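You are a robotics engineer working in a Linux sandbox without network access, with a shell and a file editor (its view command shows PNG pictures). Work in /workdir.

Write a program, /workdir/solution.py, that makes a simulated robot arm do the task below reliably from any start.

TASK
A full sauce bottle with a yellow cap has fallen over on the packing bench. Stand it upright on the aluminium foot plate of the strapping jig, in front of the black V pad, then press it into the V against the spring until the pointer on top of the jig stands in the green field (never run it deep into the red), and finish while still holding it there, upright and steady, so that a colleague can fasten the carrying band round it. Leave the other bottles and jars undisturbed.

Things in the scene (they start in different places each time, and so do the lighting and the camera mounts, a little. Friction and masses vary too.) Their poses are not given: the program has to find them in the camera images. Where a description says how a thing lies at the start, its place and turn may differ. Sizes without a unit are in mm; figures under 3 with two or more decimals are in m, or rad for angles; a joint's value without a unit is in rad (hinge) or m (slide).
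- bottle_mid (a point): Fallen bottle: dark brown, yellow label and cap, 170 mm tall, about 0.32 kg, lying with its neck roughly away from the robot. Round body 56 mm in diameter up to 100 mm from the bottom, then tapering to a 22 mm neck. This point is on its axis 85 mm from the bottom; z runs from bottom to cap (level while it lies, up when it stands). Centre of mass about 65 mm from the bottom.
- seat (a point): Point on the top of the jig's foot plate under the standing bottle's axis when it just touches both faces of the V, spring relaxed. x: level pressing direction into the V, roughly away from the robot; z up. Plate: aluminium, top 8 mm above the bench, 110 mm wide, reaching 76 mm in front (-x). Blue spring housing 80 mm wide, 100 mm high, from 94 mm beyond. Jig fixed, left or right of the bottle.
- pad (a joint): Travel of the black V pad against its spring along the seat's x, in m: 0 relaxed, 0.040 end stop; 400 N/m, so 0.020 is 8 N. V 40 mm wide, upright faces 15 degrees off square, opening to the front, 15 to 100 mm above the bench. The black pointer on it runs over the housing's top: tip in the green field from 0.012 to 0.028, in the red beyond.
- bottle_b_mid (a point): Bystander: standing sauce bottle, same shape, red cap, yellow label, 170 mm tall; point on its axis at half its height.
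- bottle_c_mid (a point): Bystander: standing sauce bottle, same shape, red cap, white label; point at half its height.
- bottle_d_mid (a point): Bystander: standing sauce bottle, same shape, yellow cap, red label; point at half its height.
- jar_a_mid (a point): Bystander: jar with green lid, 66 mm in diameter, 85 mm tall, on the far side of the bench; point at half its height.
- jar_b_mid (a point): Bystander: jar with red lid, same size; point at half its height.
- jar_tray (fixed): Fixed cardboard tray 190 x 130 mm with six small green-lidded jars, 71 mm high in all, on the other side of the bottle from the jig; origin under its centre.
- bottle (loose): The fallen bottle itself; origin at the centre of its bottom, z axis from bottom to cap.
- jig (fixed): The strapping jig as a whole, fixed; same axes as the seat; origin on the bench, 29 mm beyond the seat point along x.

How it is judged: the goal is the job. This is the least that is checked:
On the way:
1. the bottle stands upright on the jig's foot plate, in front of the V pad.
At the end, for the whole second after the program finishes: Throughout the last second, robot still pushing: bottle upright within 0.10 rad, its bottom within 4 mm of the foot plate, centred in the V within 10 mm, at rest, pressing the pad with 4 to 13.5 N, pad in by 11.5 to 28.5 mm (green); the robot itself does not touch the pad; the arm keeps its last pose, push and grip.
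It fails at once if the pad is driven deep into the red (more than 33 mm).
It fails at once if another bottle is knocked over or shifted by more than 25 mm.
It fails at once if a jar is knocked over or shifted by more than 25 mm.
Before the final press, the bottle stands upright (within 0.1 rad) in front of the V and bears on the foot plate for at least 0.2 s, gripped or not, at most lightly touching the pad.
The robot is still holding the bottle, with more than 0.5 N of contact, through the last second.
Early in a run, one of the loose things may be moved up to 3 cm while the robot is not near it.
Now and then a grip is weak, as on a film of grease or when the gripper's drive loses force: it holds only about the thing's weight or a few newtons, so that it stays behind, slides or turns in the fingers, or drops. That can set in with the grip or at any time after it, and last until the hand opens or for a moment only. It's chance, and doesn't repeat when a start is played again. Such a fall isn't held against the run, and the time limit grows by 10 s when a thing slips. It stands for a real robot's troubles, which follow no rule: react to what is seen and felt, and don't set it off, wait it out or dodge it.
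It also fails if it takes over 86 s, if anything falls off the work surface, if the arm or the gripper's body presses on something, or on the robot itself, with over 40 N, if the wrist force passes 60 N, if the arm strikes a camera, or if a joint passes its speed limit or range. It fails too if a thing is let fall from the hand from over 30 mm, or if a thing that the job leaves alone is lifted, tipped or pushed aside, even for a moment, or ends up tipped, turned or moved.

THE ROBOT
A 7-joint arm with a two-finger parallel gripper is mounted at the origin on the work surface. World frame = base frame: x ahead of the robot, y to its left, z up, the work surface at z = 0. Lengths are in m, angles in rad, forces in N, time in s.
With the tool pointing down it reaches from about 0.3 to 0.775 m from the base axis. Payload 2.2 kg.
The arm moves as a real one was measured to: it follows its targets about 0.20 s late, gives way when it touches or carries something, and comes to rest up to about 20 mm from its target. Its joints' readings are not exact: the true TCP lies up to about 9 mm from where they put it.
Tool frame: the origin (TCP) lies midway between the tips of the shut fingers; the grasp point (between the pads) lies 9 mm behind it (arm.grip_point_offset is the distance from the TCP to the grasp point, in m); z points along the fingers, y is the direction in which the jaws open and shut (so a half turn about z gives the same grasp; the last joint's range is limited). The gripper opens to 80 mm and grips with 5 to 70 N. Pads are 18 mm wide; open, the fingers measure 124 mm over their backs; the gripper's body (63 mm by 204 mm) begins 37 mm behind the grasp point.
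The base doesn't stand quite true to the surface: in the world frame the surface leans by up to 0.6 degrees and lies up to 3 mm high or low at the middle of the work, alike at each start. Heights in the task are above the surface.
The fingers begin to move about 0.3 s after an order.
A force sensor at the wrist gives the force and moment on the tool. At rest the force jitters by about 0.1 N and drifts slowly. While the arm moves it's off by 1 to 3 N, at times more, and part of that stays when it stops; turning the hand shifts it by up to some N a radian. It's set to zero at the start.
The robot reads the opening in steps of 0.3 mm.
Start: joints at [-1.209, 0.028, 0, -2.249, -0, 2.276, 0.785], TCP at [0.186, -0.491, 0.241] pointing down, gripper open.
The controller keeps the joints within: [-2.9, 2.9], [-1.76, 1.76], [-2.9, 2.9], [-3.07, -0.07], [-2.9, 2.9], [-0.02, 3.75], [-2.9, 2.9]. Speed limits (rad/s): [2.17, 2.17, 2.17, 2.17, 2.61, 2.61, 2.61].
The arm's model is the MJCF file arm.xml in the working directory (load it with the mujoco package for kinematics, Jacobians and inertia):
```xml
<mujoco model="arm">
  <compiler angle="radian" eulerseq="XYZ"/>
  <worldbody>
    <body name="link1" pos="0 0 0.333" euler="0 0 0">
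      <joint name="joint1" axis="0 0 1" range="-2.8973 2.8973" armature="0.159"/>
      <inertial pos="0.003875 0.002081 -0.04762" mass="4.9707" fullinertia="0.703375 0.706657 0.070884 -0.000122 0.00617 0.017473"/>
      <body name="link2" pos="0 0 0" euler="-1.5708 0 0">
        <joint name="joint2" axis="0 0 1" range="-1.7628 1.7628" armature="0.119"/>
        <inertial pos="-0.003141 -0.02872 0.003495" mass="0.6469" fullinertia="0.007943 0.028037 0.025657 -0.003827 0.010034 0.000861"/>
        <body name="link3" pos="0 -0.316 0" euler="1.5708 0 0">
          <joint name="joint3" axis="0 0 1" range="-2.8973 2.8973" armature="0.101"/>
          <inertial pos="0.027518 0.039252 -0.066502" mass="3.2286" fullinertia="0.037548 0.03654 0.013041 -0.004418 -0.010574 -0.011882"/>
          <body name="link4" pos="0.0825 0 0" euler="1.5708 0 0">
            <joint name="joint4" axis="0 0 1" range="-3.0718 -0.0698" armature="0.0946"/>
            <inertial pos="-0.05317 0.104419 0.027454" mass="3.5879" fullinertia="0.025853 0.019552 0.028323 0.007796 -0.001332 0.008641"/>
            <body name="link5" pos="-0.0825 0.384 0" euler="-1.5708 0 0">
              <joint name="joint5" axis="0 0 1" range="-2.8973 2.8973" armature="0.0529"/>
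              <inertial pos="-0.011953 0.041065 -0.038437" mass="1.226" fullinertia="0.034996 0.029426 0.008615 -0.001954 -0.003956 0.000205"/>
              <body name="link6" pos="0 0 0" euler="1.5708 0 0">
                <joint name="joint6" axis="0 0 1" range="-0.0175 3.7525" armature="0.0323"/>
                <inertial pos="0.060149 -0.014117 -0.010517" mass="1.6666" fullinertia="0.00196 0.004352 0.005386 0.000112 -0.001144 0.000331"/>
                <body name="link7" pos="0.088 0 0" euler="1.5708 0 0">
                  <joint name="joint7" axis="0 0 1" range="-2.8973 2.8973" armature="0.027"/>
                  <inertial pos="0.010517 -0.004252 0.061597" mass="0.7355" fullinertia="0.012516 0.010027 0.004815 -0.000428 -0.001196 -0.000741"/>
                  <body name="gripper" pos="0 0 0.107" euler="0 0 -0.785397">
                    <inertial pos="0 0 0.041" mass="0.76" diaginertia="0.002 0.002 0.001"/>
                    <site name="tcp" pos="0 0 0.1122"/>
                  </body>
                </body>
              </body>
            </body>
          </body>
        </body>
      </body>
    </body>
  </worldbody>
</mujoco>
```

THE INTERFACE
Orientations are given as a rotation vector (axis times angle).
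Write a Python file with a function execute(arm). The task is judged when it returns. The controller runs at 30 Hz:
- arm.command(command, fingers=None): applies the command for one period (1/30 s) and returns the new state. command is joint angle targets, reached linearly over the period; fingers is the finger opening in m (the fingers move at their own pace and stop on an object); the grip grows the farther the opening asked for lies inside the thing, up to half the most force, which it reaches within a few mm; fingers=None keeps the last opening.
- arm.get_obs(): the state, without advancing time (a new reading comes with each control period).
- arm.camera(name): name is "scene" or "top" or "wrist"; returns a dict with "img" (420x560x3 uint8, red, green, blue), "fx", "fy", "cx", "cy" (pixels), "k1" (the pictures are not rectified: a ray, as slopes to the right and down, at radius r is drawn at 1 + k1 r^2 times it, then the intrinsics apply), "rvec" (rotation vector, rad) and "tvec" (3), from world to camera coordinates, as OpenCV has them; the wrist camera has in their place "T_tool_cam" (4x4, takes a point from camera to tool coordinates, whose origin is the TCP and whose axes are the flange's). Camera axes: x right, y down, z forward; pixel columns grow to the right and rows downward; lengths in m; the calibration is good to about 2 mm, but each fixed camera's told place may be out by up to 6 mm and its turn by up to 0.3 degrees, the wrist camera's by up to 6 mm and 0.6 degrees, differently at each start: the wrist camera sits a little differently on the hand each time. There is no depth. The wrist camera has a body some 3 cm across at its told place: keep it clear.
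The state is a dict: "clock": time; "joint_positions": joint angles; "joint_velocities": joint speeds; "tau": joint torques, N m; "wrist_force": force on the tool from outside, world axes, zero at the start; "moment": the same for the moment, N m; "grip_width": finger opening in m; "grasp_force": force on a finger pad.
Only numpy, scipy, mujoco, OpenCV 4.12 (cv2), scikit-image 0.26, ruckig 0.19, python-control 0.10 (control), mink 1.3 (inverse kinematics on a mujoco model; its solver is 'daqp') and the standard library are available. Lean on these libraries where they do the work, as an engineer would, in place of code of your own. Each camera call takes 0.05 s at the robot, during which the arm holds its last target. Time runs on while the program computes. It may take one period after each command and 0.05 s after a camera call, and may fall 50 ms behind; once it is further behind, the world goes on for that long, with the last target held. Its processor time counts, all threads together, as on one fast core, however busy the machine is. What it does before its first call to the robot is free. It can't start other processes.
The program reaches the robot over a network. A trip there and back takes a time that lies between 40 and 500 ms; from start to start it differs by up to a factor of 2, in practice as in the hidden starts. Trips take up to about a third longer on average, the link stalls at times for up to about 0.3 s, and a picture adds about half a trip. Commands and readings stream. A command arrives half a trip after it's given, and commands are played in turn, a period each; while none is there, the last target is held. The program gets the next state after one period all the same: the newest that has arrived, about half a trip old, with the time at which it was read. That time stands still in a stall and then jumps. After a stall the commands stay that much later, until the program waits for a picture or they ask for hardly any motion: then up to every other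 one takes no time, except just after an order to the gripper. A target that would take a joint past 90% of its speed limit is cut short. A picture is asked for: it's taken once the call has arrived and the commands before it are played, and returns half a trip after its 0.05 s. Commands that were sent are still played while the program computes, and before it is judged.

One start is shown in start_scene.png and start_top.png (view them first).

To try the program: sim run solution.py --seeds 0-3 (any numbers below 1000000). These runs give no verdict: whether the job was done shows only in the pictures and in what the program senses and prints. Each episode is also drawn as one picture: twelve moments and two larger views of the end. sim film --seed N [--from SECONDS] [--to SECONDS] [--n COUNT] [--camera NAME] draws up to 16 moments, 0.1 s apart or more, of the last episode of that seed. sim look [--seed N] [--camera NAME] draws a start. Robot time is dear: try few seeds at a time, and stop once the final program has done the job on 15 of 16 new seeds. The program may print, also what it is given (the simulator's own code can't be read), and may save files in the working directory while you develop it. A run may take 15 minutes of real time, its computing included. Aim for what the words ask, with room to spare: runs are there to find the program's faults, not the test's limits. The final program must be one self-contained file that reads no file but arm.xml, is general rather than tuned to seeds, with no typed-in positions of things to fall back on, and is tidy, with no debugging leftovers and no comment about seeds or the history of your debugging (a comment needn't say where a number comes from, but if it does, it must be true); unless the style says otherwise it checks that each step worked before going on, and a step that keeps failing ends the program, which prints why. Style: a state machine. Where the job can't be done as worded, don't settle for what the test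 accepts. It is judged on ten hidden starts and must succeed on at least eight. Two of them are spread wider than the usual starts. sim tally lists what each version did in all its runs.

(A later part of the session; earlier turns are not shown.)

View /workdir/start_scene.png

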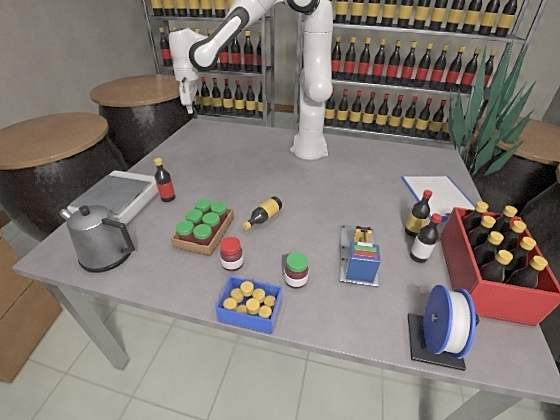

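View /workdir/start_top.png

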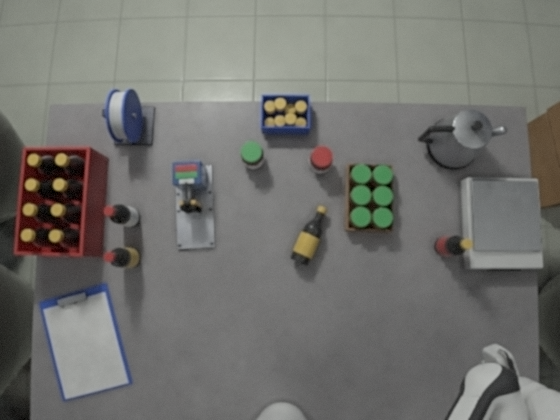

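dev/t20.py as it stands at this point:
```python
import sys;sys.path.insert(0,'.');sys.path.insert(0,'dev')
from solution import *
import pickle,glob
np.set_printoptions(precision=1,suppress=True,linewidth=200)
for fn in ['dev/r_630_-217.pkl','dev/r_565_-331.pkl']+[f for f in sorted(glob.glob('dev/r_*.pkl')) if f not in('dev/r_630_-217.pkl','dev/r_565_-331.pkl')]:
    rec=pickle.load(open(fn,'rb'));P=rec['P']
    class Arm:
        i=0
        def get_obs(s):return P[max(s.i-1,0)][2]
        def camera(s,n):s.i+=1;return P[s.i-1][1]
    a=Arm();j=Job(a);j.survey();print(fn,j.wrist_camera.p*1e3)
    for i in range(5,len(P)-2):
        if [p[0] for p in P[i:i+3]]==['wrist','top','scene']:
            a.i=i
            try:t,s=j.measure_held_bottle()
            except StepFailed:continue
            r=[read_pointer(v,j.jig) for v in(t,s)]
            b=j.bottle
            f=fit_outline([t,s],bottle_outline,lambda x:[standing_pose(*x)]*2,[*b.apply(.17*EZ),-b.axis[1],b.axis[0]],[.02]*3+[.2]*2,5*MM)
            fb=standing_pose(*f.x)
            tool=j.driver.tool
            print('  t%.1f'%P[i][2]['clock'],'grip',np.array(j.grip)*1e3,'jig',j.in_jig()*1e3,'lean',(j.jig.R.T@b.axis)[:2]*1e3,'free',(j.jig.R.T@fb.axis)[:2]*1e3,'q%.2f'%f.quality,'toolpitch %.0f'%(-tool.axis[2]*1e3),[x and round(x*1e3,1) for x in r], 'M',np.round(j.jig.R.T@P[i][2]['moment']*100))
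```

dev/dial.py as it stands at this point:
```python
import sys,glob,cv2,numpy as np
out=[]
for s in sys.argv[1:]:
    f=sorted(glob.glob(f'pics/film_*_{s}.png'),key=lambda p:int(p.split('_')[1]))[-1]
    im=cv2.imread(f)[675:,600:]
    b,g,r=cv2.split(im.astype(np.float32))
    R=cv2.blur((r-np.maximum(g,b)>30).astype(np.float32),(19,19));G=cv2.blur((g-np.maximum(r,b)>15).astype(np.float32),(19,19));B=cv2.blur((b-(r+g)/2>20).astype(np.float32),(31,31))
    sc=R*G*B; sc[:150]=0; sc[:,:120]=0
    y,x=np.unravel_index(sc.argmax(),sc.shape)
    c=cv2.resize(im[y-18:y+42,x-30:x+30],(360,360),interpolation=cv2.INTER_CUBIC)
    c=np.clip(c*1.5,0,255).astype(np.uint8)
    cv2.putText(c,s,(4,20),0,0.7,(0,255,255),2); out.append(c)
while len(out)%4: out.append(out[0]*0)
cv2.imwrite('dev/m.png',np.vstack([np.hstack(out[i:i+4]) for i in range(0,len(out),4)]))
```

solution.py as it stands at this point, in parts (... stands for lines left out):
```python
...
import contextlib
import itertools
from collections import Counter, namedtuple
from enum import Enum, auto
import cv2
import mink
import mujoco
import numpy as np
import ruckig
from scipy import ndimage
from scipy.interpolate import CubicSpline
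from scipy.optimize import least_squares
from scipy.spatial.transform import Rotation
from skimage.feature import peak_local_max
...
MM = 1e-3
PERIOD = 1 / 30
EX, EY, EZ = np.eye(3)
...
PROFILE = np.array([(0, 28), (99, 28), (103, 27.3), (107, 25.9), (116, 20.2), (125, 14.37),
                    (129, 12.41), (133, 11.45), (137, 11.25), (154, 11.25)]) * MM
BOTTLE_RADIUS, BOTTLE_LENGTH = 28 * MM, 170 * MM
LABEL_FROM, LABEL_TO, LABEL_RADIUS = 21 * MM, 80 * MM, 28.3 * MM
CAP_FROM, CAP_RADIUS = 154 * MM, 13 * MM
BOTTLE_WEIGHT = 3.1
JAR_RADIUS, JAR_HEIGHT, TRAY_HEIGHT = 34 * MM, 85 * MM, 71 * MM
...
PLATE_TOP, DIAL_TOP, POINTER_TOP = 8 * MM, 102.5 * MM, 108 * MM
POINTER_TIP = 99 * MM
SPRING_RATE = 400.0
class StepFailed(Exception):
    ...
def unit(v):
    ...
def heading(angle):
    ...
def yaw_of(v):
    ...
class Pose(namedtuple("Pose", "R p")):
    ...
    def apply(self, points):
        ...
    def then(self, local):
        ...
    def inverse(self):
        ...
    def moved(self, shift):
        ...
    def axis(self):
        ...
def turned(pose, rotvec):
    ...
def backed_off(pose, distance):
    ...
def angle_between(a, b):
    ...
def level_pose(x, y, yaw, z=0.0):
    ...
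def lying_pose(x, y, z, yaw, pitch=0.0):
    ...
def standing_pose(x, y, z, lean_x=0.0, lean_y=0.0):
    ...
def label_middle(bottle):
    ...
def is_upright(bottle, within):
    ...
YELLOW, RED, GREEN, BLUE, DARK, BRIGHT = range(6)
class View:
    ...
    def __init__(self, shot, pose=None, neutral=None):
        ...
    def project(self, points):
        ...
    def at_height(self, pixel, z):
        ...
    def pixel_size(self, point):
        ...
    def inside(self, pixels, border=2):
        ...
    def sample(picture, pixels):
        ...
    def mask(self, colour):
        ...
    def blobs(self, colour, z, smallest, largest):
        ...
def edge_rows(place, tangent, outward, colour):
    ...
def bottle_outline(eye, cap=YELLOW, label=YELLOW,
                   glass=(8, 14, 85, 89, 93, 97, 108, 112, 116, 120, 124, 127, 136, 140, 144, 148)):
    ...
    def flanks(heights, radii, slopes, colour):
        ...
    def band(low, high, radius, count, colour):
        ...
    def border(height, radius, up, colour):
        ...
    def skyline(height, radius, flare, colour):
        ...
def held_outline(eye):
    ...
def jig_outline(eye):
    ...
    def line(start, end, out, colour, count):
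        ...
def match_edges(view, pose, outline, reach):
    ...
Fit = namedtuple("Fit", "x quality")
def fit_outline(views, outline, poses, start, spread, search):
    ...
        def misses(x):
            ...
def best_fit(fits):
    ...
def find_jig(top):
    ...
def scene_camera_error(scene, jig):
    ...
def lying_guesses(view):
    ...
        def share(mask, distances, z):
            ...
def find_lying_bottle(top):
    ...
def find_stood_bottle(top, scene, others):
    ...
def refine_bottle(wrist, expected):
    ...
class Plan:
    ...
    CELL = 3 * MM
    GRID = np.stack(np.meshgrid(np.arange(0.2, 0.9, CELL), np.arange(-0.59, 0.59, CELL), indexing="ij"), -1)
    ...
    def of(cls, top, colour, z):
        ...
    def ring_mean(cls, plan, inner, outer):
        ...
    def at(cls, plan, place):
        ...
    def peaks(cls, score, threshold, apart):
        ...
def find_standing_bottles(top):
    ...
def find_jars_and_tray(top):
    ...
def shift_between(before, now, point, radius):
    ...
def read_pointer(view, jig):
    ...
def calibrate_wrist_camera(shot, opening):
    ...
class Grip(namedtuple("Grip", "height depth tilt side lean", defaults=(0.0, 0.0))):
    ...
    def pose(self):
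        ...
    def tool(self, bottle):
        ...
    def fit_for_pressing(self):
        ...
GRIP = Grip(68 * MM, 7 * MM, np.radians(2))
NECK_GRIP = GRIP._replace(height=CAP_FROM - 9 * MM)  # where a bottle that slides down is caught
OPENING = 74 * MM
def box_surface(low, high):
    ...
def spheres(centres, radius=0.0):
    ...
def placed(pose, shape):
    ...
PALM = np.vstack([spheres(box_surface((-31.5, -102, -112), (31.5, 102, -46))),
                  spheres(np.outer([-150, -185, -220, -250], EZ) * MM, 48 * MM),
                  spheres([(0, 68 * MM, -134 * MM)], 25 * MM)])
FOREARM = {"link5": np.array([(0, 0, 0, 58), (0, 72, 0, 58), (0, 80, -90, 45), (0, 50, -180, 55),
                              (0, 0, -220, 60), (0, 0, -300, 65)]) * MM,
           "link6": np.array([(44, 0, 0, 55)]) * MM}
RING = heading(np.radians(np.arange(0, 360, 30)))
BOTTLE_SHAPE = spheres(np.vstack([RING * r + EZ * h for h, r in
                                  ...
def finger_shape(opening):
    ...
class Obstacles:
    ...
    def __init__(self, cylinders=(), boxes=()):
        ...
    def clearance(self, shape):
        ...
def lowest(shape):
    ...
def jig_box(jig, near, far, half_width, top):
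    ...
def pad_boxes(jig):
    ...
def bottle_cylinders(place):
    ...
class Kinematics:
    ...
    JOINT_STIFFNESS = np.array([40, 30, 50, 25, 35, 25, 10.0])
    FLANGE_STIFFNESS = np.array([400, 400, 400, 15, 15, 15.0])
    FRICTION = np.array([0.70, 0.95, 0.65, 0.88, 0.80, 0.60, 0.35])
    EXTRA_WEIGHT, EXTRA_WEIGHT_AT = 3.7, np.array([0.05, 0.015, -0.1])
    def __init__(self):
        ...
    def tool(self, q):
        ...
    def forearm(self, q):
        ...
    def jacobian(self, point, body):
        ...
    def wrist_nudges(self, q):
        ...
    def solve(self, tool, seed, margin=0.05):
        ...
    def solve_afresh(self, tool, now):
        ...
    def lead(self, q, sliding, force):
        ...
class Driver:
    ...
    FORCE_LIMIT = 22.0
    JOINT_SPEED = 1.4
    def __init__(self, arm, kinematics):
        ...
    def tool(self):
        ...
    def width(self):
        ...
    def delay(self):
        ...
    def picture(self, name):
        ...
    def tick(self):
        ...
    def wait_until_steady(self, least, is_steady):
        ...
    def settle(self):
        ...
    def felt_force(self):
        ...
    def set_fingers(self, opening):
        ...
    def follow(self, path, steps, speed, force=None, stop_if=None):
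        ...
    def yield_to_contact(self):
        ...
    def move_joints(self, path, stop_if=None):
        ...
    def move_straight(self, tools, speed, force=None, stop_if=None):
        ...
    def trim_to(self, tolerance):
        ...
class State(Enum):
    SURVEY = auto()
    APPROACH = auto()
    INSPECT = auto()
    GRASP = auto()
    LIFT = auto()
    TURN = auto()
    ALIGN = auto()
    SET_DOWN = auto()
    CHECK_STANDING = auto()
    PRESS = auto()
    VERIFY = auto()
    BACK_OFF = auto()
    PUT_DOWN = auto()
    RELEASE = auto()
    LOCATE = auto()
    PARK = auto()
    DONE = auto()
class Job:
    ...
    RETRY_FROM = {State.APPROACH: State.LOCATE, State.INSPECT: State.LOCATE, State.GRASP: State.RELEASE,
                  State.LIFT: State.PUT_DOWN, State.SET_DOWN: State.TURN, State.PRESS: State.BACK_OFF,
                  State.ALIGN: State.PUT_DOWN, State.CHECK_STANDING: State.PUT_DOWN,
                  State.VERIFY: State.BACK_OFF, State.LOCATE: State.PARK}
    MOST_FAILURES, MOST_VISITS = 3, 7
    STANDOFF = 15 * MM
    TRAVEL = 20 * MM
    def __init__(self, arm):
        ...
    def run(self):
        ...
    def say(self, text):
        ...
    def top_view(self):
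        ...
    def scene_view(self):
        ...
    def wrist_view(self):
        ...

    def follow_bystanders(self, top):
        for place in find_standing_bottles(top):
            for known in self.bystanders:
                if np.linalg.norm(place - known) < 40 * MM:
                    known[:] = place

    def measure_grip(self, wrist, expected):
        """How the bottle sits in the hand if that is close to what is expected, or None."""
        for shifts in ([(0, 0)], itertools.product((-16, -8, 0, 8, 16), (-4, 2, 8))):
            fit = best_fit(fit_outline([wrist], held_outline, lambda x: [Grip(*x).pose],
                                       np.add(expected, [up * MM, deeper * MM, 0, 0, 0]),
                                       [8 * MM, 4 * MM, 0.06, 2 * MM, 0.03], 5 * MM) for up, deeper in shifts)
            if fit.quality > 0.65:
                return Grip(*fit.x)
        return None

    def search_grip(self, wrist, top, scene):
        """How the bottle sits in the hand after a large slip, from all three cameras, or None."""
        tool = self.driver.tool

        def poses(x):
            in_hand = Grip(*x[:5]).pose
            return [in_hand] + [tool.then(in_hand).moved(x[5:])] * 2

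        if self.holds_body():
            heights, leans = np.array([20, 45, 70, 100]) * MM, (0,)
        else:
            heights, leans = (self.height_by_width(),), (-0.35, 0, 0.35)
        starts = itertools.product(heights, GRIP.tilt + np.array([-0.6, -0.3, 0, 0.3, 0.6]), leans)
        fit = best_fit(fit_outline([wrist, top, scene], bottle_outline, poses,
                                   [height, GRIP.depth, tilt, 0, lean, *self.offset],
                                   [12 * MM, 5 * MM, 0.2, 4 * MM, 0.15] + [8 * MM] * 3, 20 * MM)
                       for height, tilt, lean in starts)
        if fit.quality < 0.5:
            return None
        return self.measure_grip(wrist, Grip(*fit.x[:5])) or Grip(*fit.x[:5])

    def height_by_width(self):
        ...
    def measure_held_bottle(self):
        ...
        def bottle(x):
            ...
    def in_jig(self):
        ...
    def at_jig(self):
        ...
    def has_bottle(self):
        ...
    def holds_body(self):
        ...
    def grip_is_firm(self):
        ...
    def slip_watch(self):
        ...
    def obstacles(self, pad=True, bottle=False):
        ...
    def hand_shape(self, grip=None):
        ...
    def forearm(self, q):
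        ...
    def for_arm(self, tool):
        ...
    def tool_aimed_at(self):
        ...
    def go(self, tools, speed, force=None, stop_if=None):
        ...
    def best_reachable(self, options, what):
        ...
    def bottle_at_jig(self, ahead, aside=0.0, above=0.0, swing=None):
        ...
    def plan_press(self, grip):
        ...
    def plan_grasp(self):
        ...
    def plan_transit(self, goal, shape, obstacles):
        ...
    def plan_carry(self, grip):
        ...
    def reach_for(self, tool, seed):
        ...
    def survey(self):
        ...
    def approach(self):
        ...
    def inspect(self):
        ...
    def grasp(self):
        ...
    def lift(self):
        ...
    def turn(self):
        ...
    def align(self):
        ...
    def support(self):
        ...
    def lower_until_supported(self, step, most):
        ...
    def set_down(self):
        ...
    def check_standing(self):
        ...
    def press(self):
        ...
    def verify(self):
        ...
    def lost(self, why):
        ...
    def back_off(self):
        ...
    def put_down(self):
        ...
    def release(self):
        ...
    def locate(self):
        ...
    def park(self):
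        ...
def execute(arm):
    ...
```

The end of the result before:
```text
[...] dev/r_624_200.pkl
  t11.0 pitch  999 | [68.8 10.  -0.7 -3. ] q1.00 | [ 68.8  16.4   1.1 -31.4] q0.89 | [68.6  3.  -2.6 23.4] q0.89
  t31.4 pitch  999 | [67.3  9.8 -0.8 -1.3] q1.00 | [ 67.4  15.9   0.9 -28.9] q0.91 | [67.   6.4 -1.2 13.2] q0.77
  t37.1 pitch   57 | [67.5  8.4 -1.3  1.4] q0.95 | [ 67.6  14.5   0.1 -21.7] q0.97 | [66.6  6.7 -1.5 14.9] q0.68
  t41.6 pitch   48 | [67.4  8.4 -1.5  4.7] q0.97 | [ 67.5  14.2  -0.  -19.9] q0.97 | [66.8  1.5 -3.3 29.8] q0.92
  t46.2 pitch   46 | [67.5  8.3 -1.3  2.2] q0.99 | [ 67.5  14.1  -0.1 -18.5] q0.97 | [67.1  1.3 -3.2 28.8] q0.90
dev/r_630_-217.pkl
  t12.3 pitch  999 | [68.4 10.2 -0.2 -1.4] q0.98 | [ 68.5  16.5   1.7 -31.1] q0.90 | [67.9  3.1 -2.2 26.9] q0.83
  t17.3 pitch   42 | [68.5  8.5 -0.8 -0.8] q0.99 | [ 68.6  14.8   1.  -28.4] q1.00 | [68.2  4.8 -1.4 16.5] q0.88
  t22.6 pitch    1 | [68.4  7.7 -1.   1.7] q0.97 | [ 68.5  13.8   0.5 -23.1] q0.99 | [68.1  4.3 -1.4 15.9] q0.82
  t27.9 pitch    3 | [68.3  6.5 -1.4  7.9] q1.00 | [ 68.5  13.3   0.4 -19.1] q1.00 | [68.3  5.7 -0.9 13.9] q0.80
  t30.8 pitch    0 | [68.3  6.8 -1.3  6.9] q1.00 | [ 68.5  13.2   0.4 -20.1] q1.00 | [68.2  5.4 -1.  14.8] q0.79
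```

```bash
cd /workdir && python - <<'E'
s=open('solution.py').read()
a=s[s.index('    def measure_grip(self'):s.index('    def search_grip(self')]
b='''    def measure_grip(self, wrist, expected):
        """How the bottle sits in the hand if that is close to what is expected, or None.

        Seen from the wrist, a small tilt looks much like a change of depth.  So the expected
        tilt is kept as long as the depth that goes with it comes out as expected too.
        """
        def fit_from(up, deeper, tilt_spread):
            return fit_outline([wrist], held_outline, lambda x: [Grip(*x).pose],
                               np.add(expected, [up * MM, deeper * MM, 0, 0, 0]),
                               [8 * MM, 4 * MM, tilt_spread, 2 * MM, 0.03], 5 * MM)

        fit = fit_from(0, 0, 1e-4)
        if fit.quality > 0.8 and abs(Grip(*fit.x).depth - expected.depth) < 4 * MM:
            return Grip(*fit.x)
        for shifts in ([(0, 0)], itertools.product((-16, -8, 0, 8, 16), (-4, 2, 8))):
            fit = best_fit(fit_from(up, deeper, 0.06) for up, deeper in shifts)
            if fit.quality > 0.65:
                return Grip(*fit.x)
        return None

'''
open('solution.py','w').write(s.replace(a,b))
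E
sed -i 's/a=Arm();j=Job(a);j.survey();print(fn,j.wrist_camera.p\*1e3)/a=Arm();j=Job(a);j.survey();print(fn);a.i=6;j.grip=j.measure_grip(j.wrist_view(),GRIP) or GRIP/' dev/t20.py; OMP_NUM_THREADS=1 python dev/t20.py | sed 's/np.float64//g' | cut -c1-170
```

```text
dev/r_630_-217.pkl
  t17.3 grip [68.5  8.6 34.9 -0.8 -0.2] jig [-41.1  -4.2  34.7] lean [ 3.9 -1. ] free [ -7.3 -10.1] q0.73 toolpitch 42 [(0.5), (-0.5)] M [  3. 217.   1.]
  t22.6 grip [68.4  7.6 34.9 -1.   1.8] jig [-14.3   2.3   1.1] lean [-33.2 -10.4] free [-32.5  -2.6] q0.67 toolpitch 1 [(0.0), (-0.5)] M [ -3. 131.   2.]
  t27.9 grip [68.3  6.5 34.9 -1.4  8.1] jig [25.1  1.5  3.7] lean [-36.9 -24.1] free [-56.7 -30.9] q0.64 toolpitch 3 [(25.0), (27.5)] M [  7. 145.  13.]
  t30.8 grip [68.3  6.6 34.9 -1.4  7.1] jig [21.   0.9  2.5] lean [-38.9 -22.8] free [-55.2 -30.6] q0.64 toolpitch 0 [(22.0), (22.0)] M [ -1. 143. -18.]
dev/r_565_-331.pkl
  t16.8 grip [69.8  8.8 34.9 -0.6  7.1] jig [-41.5  17.5  32.8] lean [18.2 -6. ] free [ -6.9 -10. ] q0.74 toolpitch 62 [(0.0), (0.5)] M [ 90. 197.   1.]
  t22.3 grip [69.8  8.9 34.9 -0.6  7.1] jig [-17.6   0.7   0.4] lean [28.4 -8.6] free [-2.4 -6.2] q0.68 toolpitch 69 [(0.0), (0.5)] M [ 52. 102.   5.]
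  t27.8 grip [69.7  8.6 34.9 -0.6  5.1] jig [18.2  0.2  0.6] lean [26.7 -3.7] free [ -8.3 -17.5] q0.67 toolpitch 67 [(19.5), (23.5)] M [ 46. 115. -81.]
dev/r_534_-237.pkl
  t17.0 grip [107.6  14.5  15.1  -1.2 -43.3] jig [-41.2  -6.5   2.3] lean [34.6 40.9] free [25.6 18.1] q0.71 toolpitch 53 [(-2.0), (0.0)] M [  5. 197.   4.]
  t18.8 grip [107.6  14.4  15.1  -1.2 -43.5] jig [-41.3  -6.5   2.3] lean [34.9 40.2] free [27.6 19.7] q0.71 toolpitch 53 [(-2.0), (0.0)] M [  5. 196.   4.]
  t28.1 grip [ 66.3   8.5  15.2  -0.5 -22.6] jig [-42.2  -5.1   1.6] lean [27.8 27.2] free [39.5 31.5] q0.72 toolpitch 40 [(-2.0), (0.0)] M [  4. 151.   4.]
  t34.1 grip [ 66.3   8.4  15.2  -0.4 -24. ] jig [16.3 -2.1  0.2] lean [26.3 33.8] free [38.2 49.7] q0.67 toolpitch 39 [(18.5), (21.0)] M [  1. 163.   9.]
dev/r_562_200.pkl
  t18.6 grip [ 114.4   15.8  -32.5   -5.  -260. ] jig [-52.9 -16.2  64.1] lean [ 68.8 250.7] free [ 80.8 236.1] q0.74 toolpitch 39 [(-0.5), (0.5)] M [  2. 208.   3.]
  t24.2 grip [ 114.3   15.7  -77.    -4.9 -264.9] jig [-16.7  -0.5  -1. ] lean [31.7 -4.4] free [  5.2 -36.3] q0.71 toolpitch -38 [(-1.0), (0.0)] M [ -5. 137.  -7.]
  t32.8 grip [67.1  7.8 74.  -1.3 -0.5] jig [-13.3   2.7   1. ] lean [-35.1  -4.2] free [-38.8 -22. ] q0.69 toolpitch 40 [(-0.5), (0.0)] M [  1. 147.  -2.]
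  t37.5 grip [67.1  7.7 74.  -1.3  0.4] jig [19.3 -0.6  0.2] lean [-39.8  -2.3] free [-55.4 -16.2] q0.69 toolpitch 38 [(14.5), (19.0)] M [ -4. 170.  -3.]
dev/r_593_-247.pkl
  t17.9 grip [70.3  8.6 34.9 -0.7  6.5] jig [-36.2  -2.8  37. ] lean [23.2 -9.4] free [ 11.2 -18.1] q0.74 toolpitch 58 [(0.0), (0.0)] M [  6. 227.   1.]
  t23.1 grip [70.3  8.4 34.9 -1.  10.7] jig [-16.9   2.9  -0.8] lean [ 25.8 -13.8] free [61.  -5.8] q0.67 toolpitch 52 [(0.5), (0.0)] M [  4. 165.  10.]
  t28.6 grip [70.3  8.2 34.9 -1.  10.9] jig [20.1 -0.1 -0.7] lean [ 19.7 -13.1] free [49.8 -7.9] q0.62 toolpitch 51 [(21.0), (24.0)] M [  2. 173.  19.]
dev/r_603_-334.pkl
  t35.1 grip [65.4  9.7 34.9 -0.3  3.3] jig [-41.5 -11.7  35.2] lean [21.3 -2.8] free [47.4 20.4] q0.73 toolpitch 53 [(-1.5), (0.0)] M [ 18. 232.   2.]
  t39.8 grip [65.6  9.7 34.9 -0.7  7.8] jig [-17.7   0.3  -1.1] lean [27.6 -3.6] free [45.7 22.9] q0.67 toolpitch 62 [(-1.5), (0.0)] M [ 11. 169.   9.]
  t44.8 grip [65.6  9.7 34.9 -0.6  6.8] jig [19.2 -0.2 -0.5] lean [25.6 -1.7] free [37.4 25.6] q0.66 toolpitch 60 [(21.0), (24.0)] M [  9. 179.   0.]
  t47.3 grip [65.6  9.7 34.9 -0.6  6.7] jig [18.4 -0.6 -1. ] lean [24.4 -0.7] free [35.5 25.4] q0.65 toolpitch 59 [(20.5), (23.0)] M [  5. 187.  -8.]
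dev/r_608_-294.pkl
  t18.7 grip [69.1  8.3 34.9 -0.5  4.2] jig [-56.9  13.5  34.9] lean [ 22.3 -18.3] free [ 10.1 -16.9] q0.77 toolpitch 65 [(0.0), (3.0)] M [ 81. 207.   3.]
  t24.5 grip [69.1  8.  34.9 -0.6  4.6] jig [-15.5   2.2  -1.1] lean [ 23.1 -20. ] free [-12.7 -37.8] q0.73 toolpitch 68 [(0.0), (2.5)] M [ 59. 155.   9.]
  t29.6 grip [69.2  7.5 34.9 -0.6  6.1] jig [20.7 -0.4 -1.3] lean [ 15.3 -18.3] free [-37.4 -39.6] q0.67 toolpitch 68 [(20.5), (25.0)] M [ 51. 174. -51.]
dev/r_615_-303.pkl
  t18.2 grip [68.4  9.8 34.9 -0.7  5.8] jig [-38.1  14.4  37.3] lean [29.1 -5.1] free [27.3 -7.4] q0.72 toolpitch 64 [(-1.5), (-1.0)] M [ 53. 237.   2.]
  t22.9 grip [68.2 10.1 34.9 -0.5  2.1] jig [-18.3   1.6   1.5] lean [30.5 -5.2] free [-14.5 -16. ] q0.59 toolpitch 69 [(-1.0), (-1.0)] M [ 14. 146.   2.]
  t27.8 grip [68.3 10.7 34.9 -0.4 -1.9] jig [19.1  0.3  1.3] lean [24.3 -1. ] free [-15.5 -29.4] q0.62 toolpitch 68 [(18.5), (22.0)] M [ 18. 161. -31.]
dev/r_622_269.pkl
  t17.9 grip [68.   9.8 34.9 -0.7  8.1] jig [-39.   -6.1  29.4] lean [ 33.  -15.1] free [ 63.4 -30.9] q0.74 toolpitch 61 [(-0.5), (1.0)] M [ -6. 229.  -0.]
  t22.9 grip [67.9  9.9 34.9 -0.9 10.8] jig [-16.3  -1.    1. ] lean [ 29.  -13.9] free [-23.2 -27.6] q0.68 toolpitch 69 [(-1.0), (0.5)] M [ -9. 149.  -7.]
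  t27.9 grip [68.1 10.6 34.9 -0.8  9.5] jig [17.   0.1  0.5] lean [ 27.5 -12.8] free [-51.  -39.7] q0.63 toolpitch 66 [(17.5), (17.5)] M [-11. 163.   1.]
dev/r_624_200.pkl
  t37.1 grip [67.5  8.5 34.9 -1.3  1.4] jig [-37.9  -6.6  32.7] lean [26.4 -2.2] free [ 68.  -12.7] q0.75 toolpitch 57 [(-1.0), (-1.5)] M [  5. 228.   3.]
  t41.6 grip [67.4  8.3 34.9 -1.7  6.9] jig [-15.2  -1.2   1.9] lean [12.4 -4.9] free [ -9.2 -12.4] q0.69 toolpitch 48 [(-0.5), (-1.0)] M [ -9. 136.  -8.]
  t46.2 grip [67.5  8.3 34.9 -1.4  2.7] jig [20.9 -0.1  2.1] lean [7.5 1.2] free [-58.1 -16.6] q0.69 toolpitch 46 [(19.5), (22.0)] M [ -7. 149. -13.]
```

```bash
cd /workdir && sim run solution.py --seeds 200-204 | grep -vE "^ +[0-9.]+ s  (SURVEY|INSPECT|ALIGN|VERIFY|LIFT|SET_DOWN|CHECK_STANDING)$"; python dev/dial.py 200 201 202 203 204
```

View /workdir/dev/m.png

```text
seed 200: ran (31.74 s, 2.14 s of it while the program computed)
  peaks (forces smoothed over 0.04 s; joint_speed as a share of its limit): {'wrist_N': 10.16, 'joint_speed': 0.67}
  printed:
      0.9 s  APPROACH
      6.3 s  GRASP
     12.2 s  TURN
     23.2 s  PRESS
     27.9 s  pad in by 24.6 mm (pointer [22.  25.5], bottle 24.3), push 10.0 N, support 5.0 N, -1.2 mm off centre, 0.9 mm up, tilt 0.008 rad
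     27.9 s  PRESS
     30.3 s  pad in by 22.8 mm (pointer [22.  24.5], bottle 23.6), push 7.1 N, support 4.5 N, -1.2 mm off centre, 0.4 mm up, tilt 0.011 rad
     30.3 s  done: the bottle is held in the V with the pointer in the green field
seed 201: ran (30.37 s, 1.18 s of it while the program computed)
  peaks (forces smoothed over 0.04 s; joint_speed as a share of its limit): {'wrist_N': 9.61, 'joint_speed': 0.67}
  printed:
      1.2 s  APPROACH
      5.2 s  GRASP
     12.0 s  TURN
     23.6 s  PRESS
     28.8 s  pad in by 22.6 mm (pointer [21. 24.], bottle 21.7), push 9.4 N, support 5.4 N, -0.0 mm off centre, -0.3 mm up, tilt 0.008 rad
     28.8 s  done: the bottle is held in the V with the pointer in the green field
seed 202: ran (28.22 s, 1.27 s of it while the program computed)
  peaks (forces smoothed over 0.04 s; joint_speed as a share of its limit): {'wrist_N': 9.76, 'joint_speed': 0.68}
  printed:
      1.0 s  APPROACH
      4.7 s  GRASP
     11.1 s  TURN
     21.6 s  PRESS
     26.7 s  pad in by 21.6 mm (pointer [19.5 21.5], bottle 21.7), push 9.7 N, support 4.5 N, -0.6 mm off centre, 0.8 mm up, tilt 0.012 rad
     26.7 s  done: the bottle is held in the V with the pointer in the green field
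seed 203: ran (28.65 s, 0.97 s of it while the program computed)
  peaks (forces smoothed over 0.04 s; joint_speed as a share of its limit): {'wrist_N': 9.18, 'joint_speed': 0.67}
  printed:
      0.9 s  APPROACH
      4.7 s  GRASP
     11.6 s  TURN
     22.4 s  PRESS
     27.1 s  pad in by 21.1 mm (pointer [19.  21.5], bottle 20.8), push 9.4 N, support 4.2 N, 0.7 mm off centre, 1.2 mm up, tilt 0.004 rad
     27.1 s  done: the bottle is held in the V with the pointer in the green field
seed 204: ran (28.17 s, 0.77 s of it while the program computed)
  peaks (forces smoothed over 0.04 s; joint_speed as a share of its limit): {'wrist_N': 9.75, 'joint_speed': 0.66}
  printed:
      1.0 s  APPROACH
      4.7 s  GRASP
     10.9 s  TURN
     21.7 s  PRESS
     26.6 s  pad in by 22.6 mm (pointer [18. 23.], bottle 22.3), push 9.7 N, support 4.9 N, -0.6 mm off centre, 1.2 mm up, tilt 0.008 rad
     26.6 s  done: the bottle is held in the V with the pointer in the green field
seed 200 drawn, picture: /workdir/pics/film_42_200.png
seed 201 drawn, picture: /workdir/pics/film_42_201.png
seed 202 drawn, picture: /workdir/pics/film_42_202.png
seed 203 drawn, picture: /workdir/pics/film_42_203.png
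seed 204 drawn, picture: /workdir/pics/film_42_204.png
5 run
```

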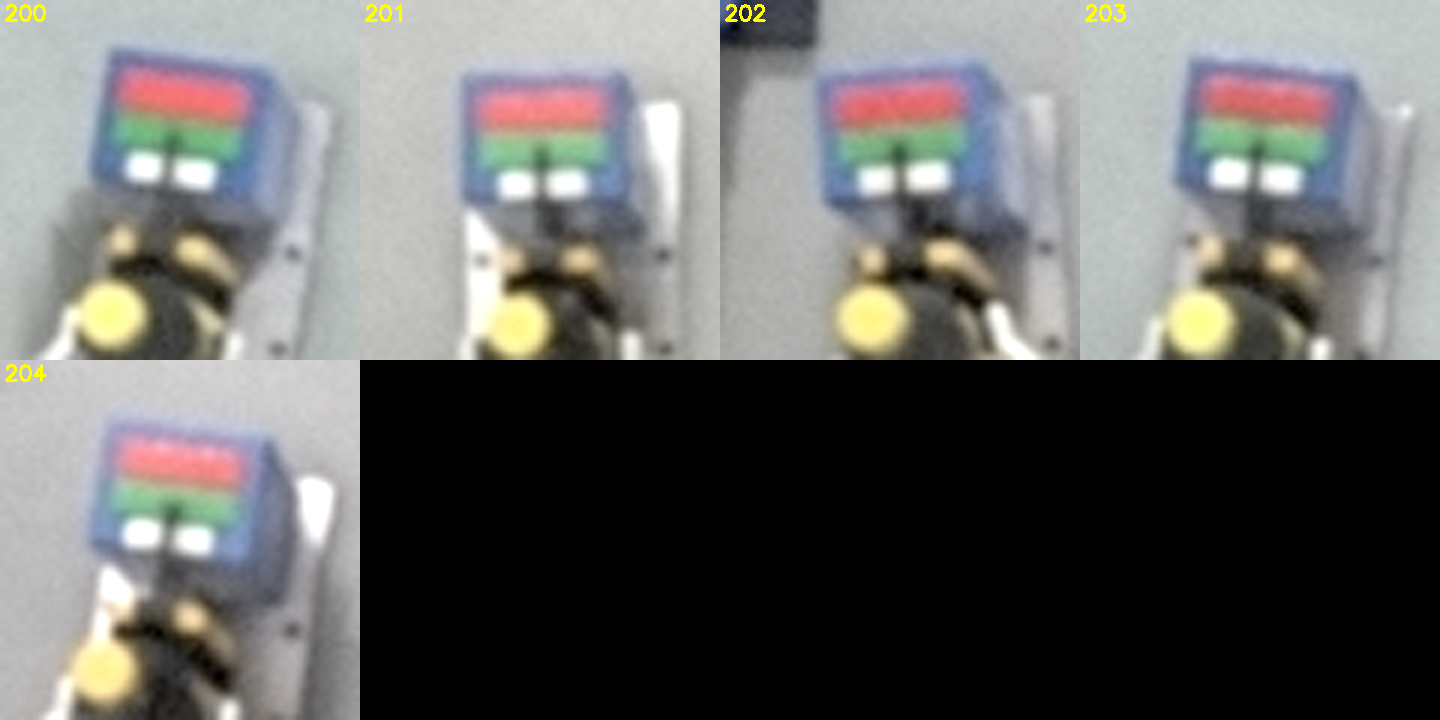

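```bash
cd /workdir && sim run solution.py --seeds 205-210 | grep -vE "^ +[0-9.]+ s  (SURVEY|INSPECT|ALIGN|VERIFY|LIFT|SET_DOWN|CHECK_STANDING)$"; python dev/dial.py 205 206 207 208 209 210
```

View /workdir/dev/m.png

```text
seed 205: ran (30.91 s, 1.49 s of it while the program computed)
  peaks (forces smoothed over 0.04 s; joint_speed as a share of its limit): {'wrist_N': 9.11, 'joint_speed': 0.68}
  printed:
      1.0 s  APPROACH
      5.7 s  GRASP
     12.8 s  TURN
     24.4 s  PRESS
     29.4 s  pad in by 21.3 mm (pointer [21. 20.], bottle 21.6), push 9.0 N, support 5.6 N, 0.0 mm off centre, 3.2 mm up, tilt 0.011 rad
     29.4 s  done: the bottle is held in the V with the pointer in the green field
seed 206: ran (30.6 s, 1.14 s of it while the program computed)
  peaks (forces smoothed over 0.04 s; joint_speed as a share of its limit): {'wrist_N': 9.42, 'joint_speed': 0.67}
  printed:
      1.0 s  APPROACH
      6.8 s  GRASP
     13.2 s  TURN
     24.1 s  PRESS
     29.1 s  pad in by 21.2 mm (pointer [19.  20.5], bottle 21.9), push 9.3 N, support 4.4 N, -0.9 mm off centre, 1.7 mm up, tilt 0.013 rad
     29.1 s  done: the bottle is held in the V with the pointer in the green field
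seed 207: ran (29.94 s, 1.42 s of it while the program computed)
  peaks (forces smoothed over 0.04 s; joint_speed as a share of its limit): {'wrist_N': 8.9, 'joint_speed': 0.65}
  printed:
      0.9 s  APPROACH
      5.7 s  GRASP
     12.6 s  TURN
     23.7 s  PRESS
     28.4 s  pad in by 22.6 mm (pointer [20.  23.5], bottle 22.8), push 8.9 N, support 4.8 N, -0.9 mm off centre, 0.2 mm up, tilt 0.011 rad
     28.4 s  done: the bottle is held in the V with the pointer in the green field
seed 208: ran (34.07 s, 1.23 s of it while the program computed)
  peaks (forces smoothed over 0.04 s; joint_speed as a share of its limit): {'wrist_N': 8.97, 'joint_speed': 0.66}
  printed:
      1.4 s  APPROACH
      6.8 s  GRASP
     14.5 s  TURN
     27.0 s  PRESS
     32.5 s  pad in by 22.0 mm (pointer [18.  23.5], bottle 21.3), push 9.1 N, support 4.5 N, 0.4 mm off centre, 2.1 mm up, tilt 0.011 rad
     32.5 s  done: the bottle is held in the V with the pointer in the green field
seed 209: ran (27.5 s, 0.9 s of it while the program computed)
  peaks (forces smoothed over 0.04 s; joint_speed as a share of its limit): {'wrist_N': 8.79, 'joint_speed': 0.67}
  printed:
      0.8 s  APPROACH
      4.3 s  GRASP
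     10.2 s  TURN
     21.5 s  PRESS
     26.0 s  pad in by 21.9 mm (pointer [19.5 21.5], bottle 22.4), push 8.9 N, support 4.4 N, 1.0 mm off centre, 3.5 mm up, tilt 0.014 rad
     26.0 s  done: the bottle is held in the V with the pointer in the green field
seed 210: ran (30.73 s, 0.84 s of it while the program computed)
  peaks (forces smoothed over 0.04 s; joint_speed as a share of its limit): {'wrist_N': 9.72, 'joint_speed': 0.65}
  printed:
      1.1 s  APPROACH
      4.9 s  GRASP
     11.3 s  TURN
     21.6 s  PRESS
     26.6 s  pad in by 23.6 mm (pointer [23.  24.5], bottle 20.3), push 9.7 N, support 4.6 N, -0.2 mm off centre, 0.9 mm up, tilt 0.009 rad
     26.6 s  PRESS
     29.2 s  pad in by 21.3 mm (pointer [23. 24.], bottle 19.4), push 7.8 N, support 4.3 N, -0.2 mm off centre, 0.3 mm up, tilt 0.007 rad
     29.2 s  done: the bottle is held in the V with the pointer in the green field
seed 205 drawn, picture: /workdir/pics/film_48_205.png
seed 206 drawn, picture: /workdir/pics/film_48_206.png
seed 207 drawn, picture: /workdir/pics/film_48_207.png
seed 208 drawn, picture: /workdir/pics/film_48_208.png
seed 209 drawn, picture: /workdir/pics/film_48_209.png
seed 210 drawn, picture: /workdir/pics/film_48_210.png
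6 run
```

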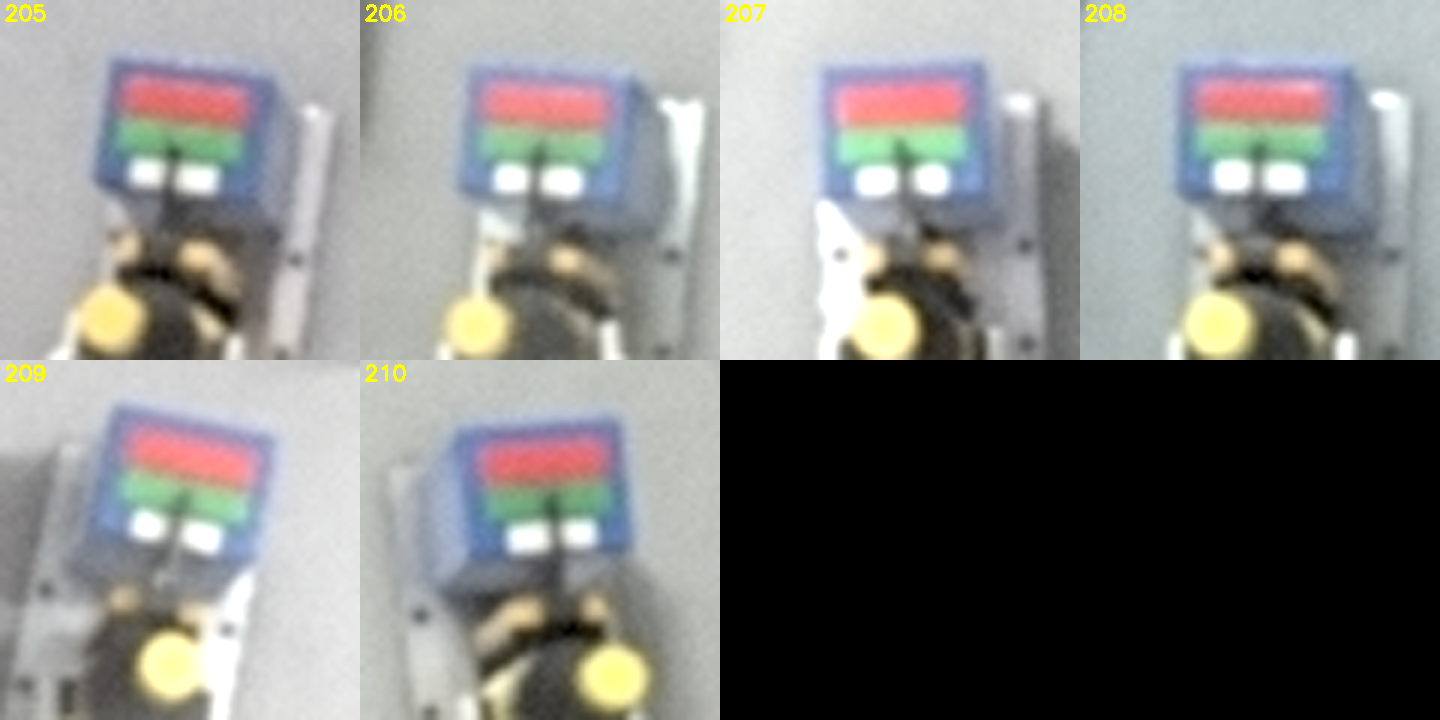

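```bash
cd /workdir && sim run solution.py --seeds 211-215 | grep -vE "^ +[0-9.]+ s  (SURVEY|INSPECT|ALIGN|VERIFY|LIFT|SET_DOWN|CHECK_STANDING)$"; python dev/dial.py 211 212 213 214 215; sim tally | tail -5
```

View /workdir/dev/m.png

```text
seed 211: ran (30.9 s, 1.35 s of it while the program computed)
  peaks (forces smoothed over 0.04 s; joint_speed as a share of its limit): {'wrist_N': 9.01, 'joint_speed': 0.68}
  printed:
      1.2 s  APPROACH
      5.2 s  GRASP
     11.7 s  TURN
     24.1 s  PRESS
     29.3 s  pad in by 20.5 mm (pointer [19.5 19. ], bottle 21.5), push 9.0 N, support 4.2 N, 0.6 mm off centre, 3.2 mm up, tilt 0.011 rad
     29.3 s  done: the bottle is held in the V with the pointer in the green field
seed 212: ran (27.37 s, 0.99 s of it while the program computed)
  peaks (forces smoothed over 0.04 s; joint_speed as a share of its limit): {'wrist_N': 10.55, 'joint_speed': 0.68}
  printed:
      0.9 s  APPROACH
      5.1 s  GRASP
     11.7 s  TURN
     21.3 s  PRESS
     25.9 s  pad in by 22.1 mm (pointer [19.  22.5], bottle 21.7), push 9.7 N, support 7.2 N, -0.7 mm off centre, 0.6 mm up, tilt 0.010 rad
     25.9 s  done: the bottle is held in the V with the pointer in the green field
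seed 213: ran (28.92 s, 0.85 s of it while the program computed)
  peaks (forces smoothed over 0.04 s; joint_speed as a share of its limit): {'wrist_N': 9.65, 'joint_speed': 0.67}
  printed:
      0.9 s  APPROACH
      6.0 s  GRASP
     11.9 s  TURN
     22.7 s  PRESS
     27.4 s  pad in by 21.0 mm (pointer [20.5 20.5], bottle 21.4), push 9.8 N, support 4.2 N, 0.9 mm off centre, -0.8 mm up, tilt 0.007 rad
     27.4 s  done: the bottle is held in the V with the pointer in the green field
seed 214: ran (26.61 s, 1.07 s of it while the program computed)
  peaks (forces smoothed over 0.04 s; joint_speed as a share of its limit): {'wrist_N': 9.31, 'joint_speed': 0.68}
  printed:
      0.9 s  APPROACH
      4.4 s  GRASP
     10.4 s  TURN
     20.4 s  PRESS
     25.1 s  pad in by 22.9 mm (pointer [20.5 23.5], bottle 23.2), push 9.0 N, support 5.0 N, -0.7 mm off centre, 1.7 mm up, tilt 0.013 rad
     25.1 s  done: the bottle is held in the V with the pointer in the green field
seed 215: ran (27.05 s, 0.92 s of it while the program computed)
  peaks (forces smoothed over 0.04 s; joint_speed as a share of its limit): {'wrist_N': 9.24, 'joint_speed': 0.67}
  printed:
      0.9 s  APPROACH
      4.4 s  GRASP
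     10.5 s  TURN
     20.8 s  PRESS
     25.6 s  pad in by 22.4 mm (pointer [20.  22.5], bottle 22.5), push 8.9 N, support 5.3 N, -0.3 mm off centre, 2.4 mm up, tilt 0.011 rad
     25.6 s  done: the bottle is held in the V with the pointer in the green field
seed 211 drawn, picture: /workdir/pics/film_53_211.png
seed 212 drawn, picture: /workdir/pics/film_53_212.png
seed 213 drawn, picture: /workdir/pics/film_53_213.png
seed 214 drawn, picture: /workdir/pics/film_53_214.png
seed 215 drawn, picture: /workdir/pics/film_53_215.png
5 run
version 10, dev/run.py: 1 runs, on seeds 11; peak wrist force 9 N, highest fall 0 mm, largest shift of a thing to be left alone 0 mm
version 11, dev/run.py: 1 runs, on seeds 30; peak wrist force 7 N, highest fall 38 mm, largest shift of a thing to be left alone 0 mm
version 12, solution.py: 10 runs, on seeds 100-109; peak wrist force 11 N, highest fall 0 mm, largest shift of a thing to be left alone 0 mm
version 13, dev/run.py: 2 runs, on seeds 106,109; peak wrist force 11 N, highest fall 0 mm, largest shift of a thing to be left alone 0 mm
version 14, solution.py as it stands: 16 runs, on seeds 200-215; peak wrist force 11 N, highest fall 0 mm, largest shift of a thing to be left alone 0 mm
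```

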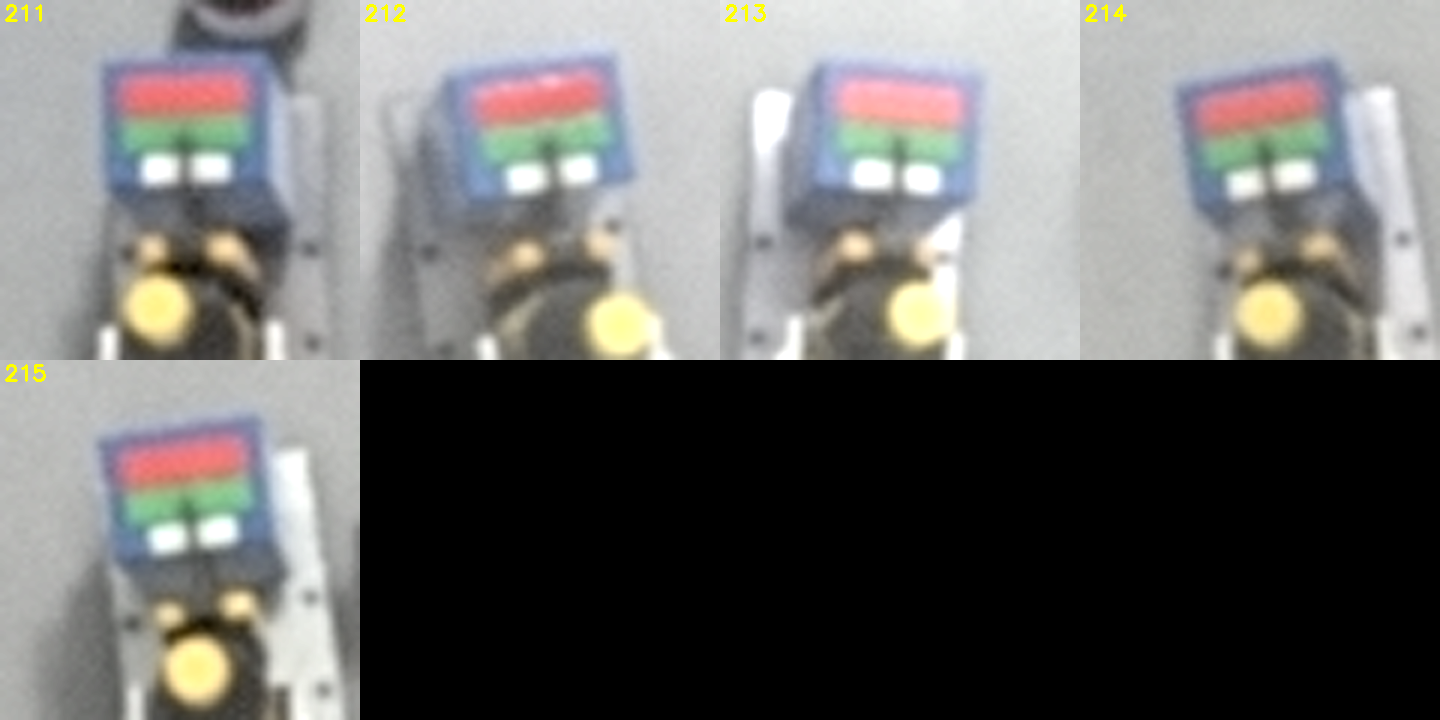

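```bash
cd /workdir && python - <<'E'
import cv2,glob,numpy as np
ims=[]
for s in range(200,216):
    im=cv2.resize(cv2.imread(glob.glob(f'pics/film_*_{s}.png')[0])[675:,:600],(360,270));cv2.putText(im,str(s),(300,20),0,.6,(0,255,255),2);ims.append(im)
cv2.imwrite('dev/m.png',np.vstack([np.hstack(ims[i:i+4]) for i in range(0,16,4)]))
E
awk 'length>120' solution.py | wc -l; grep -nE "open\(|pickle|imwrite|TODO|debug|dev/" solution.py; grep -n "#.*seed" solution.py; python -m pyflakes solution.py 2>&1 | head -3
```

View /workdir/dev/m.png

```text
0
```

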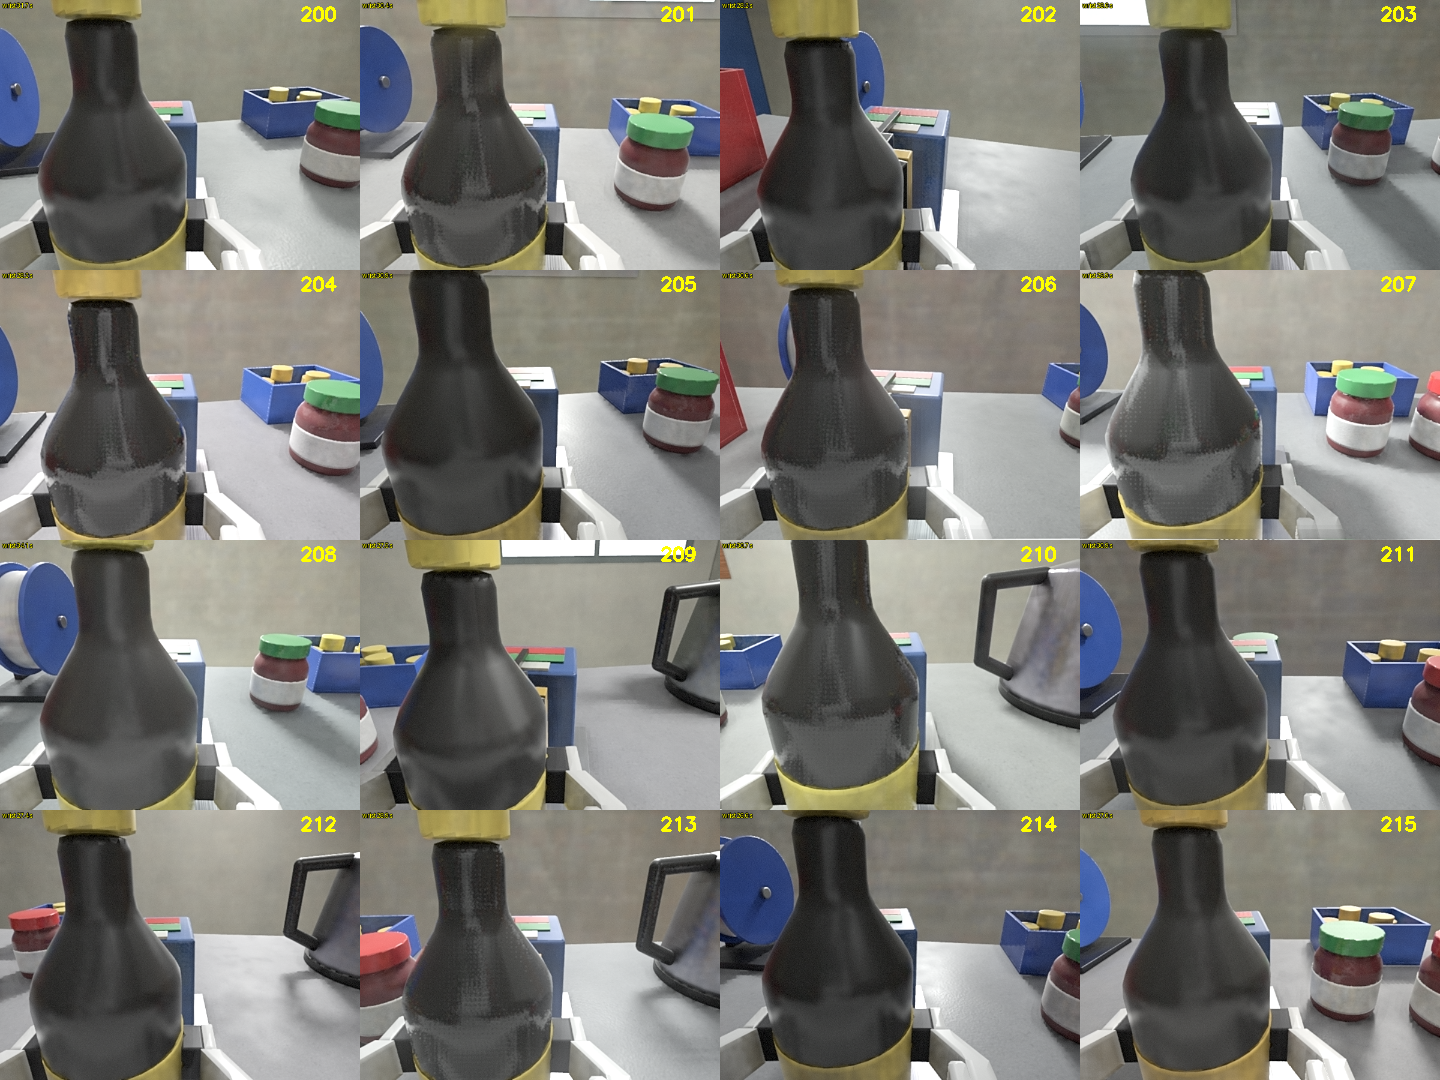

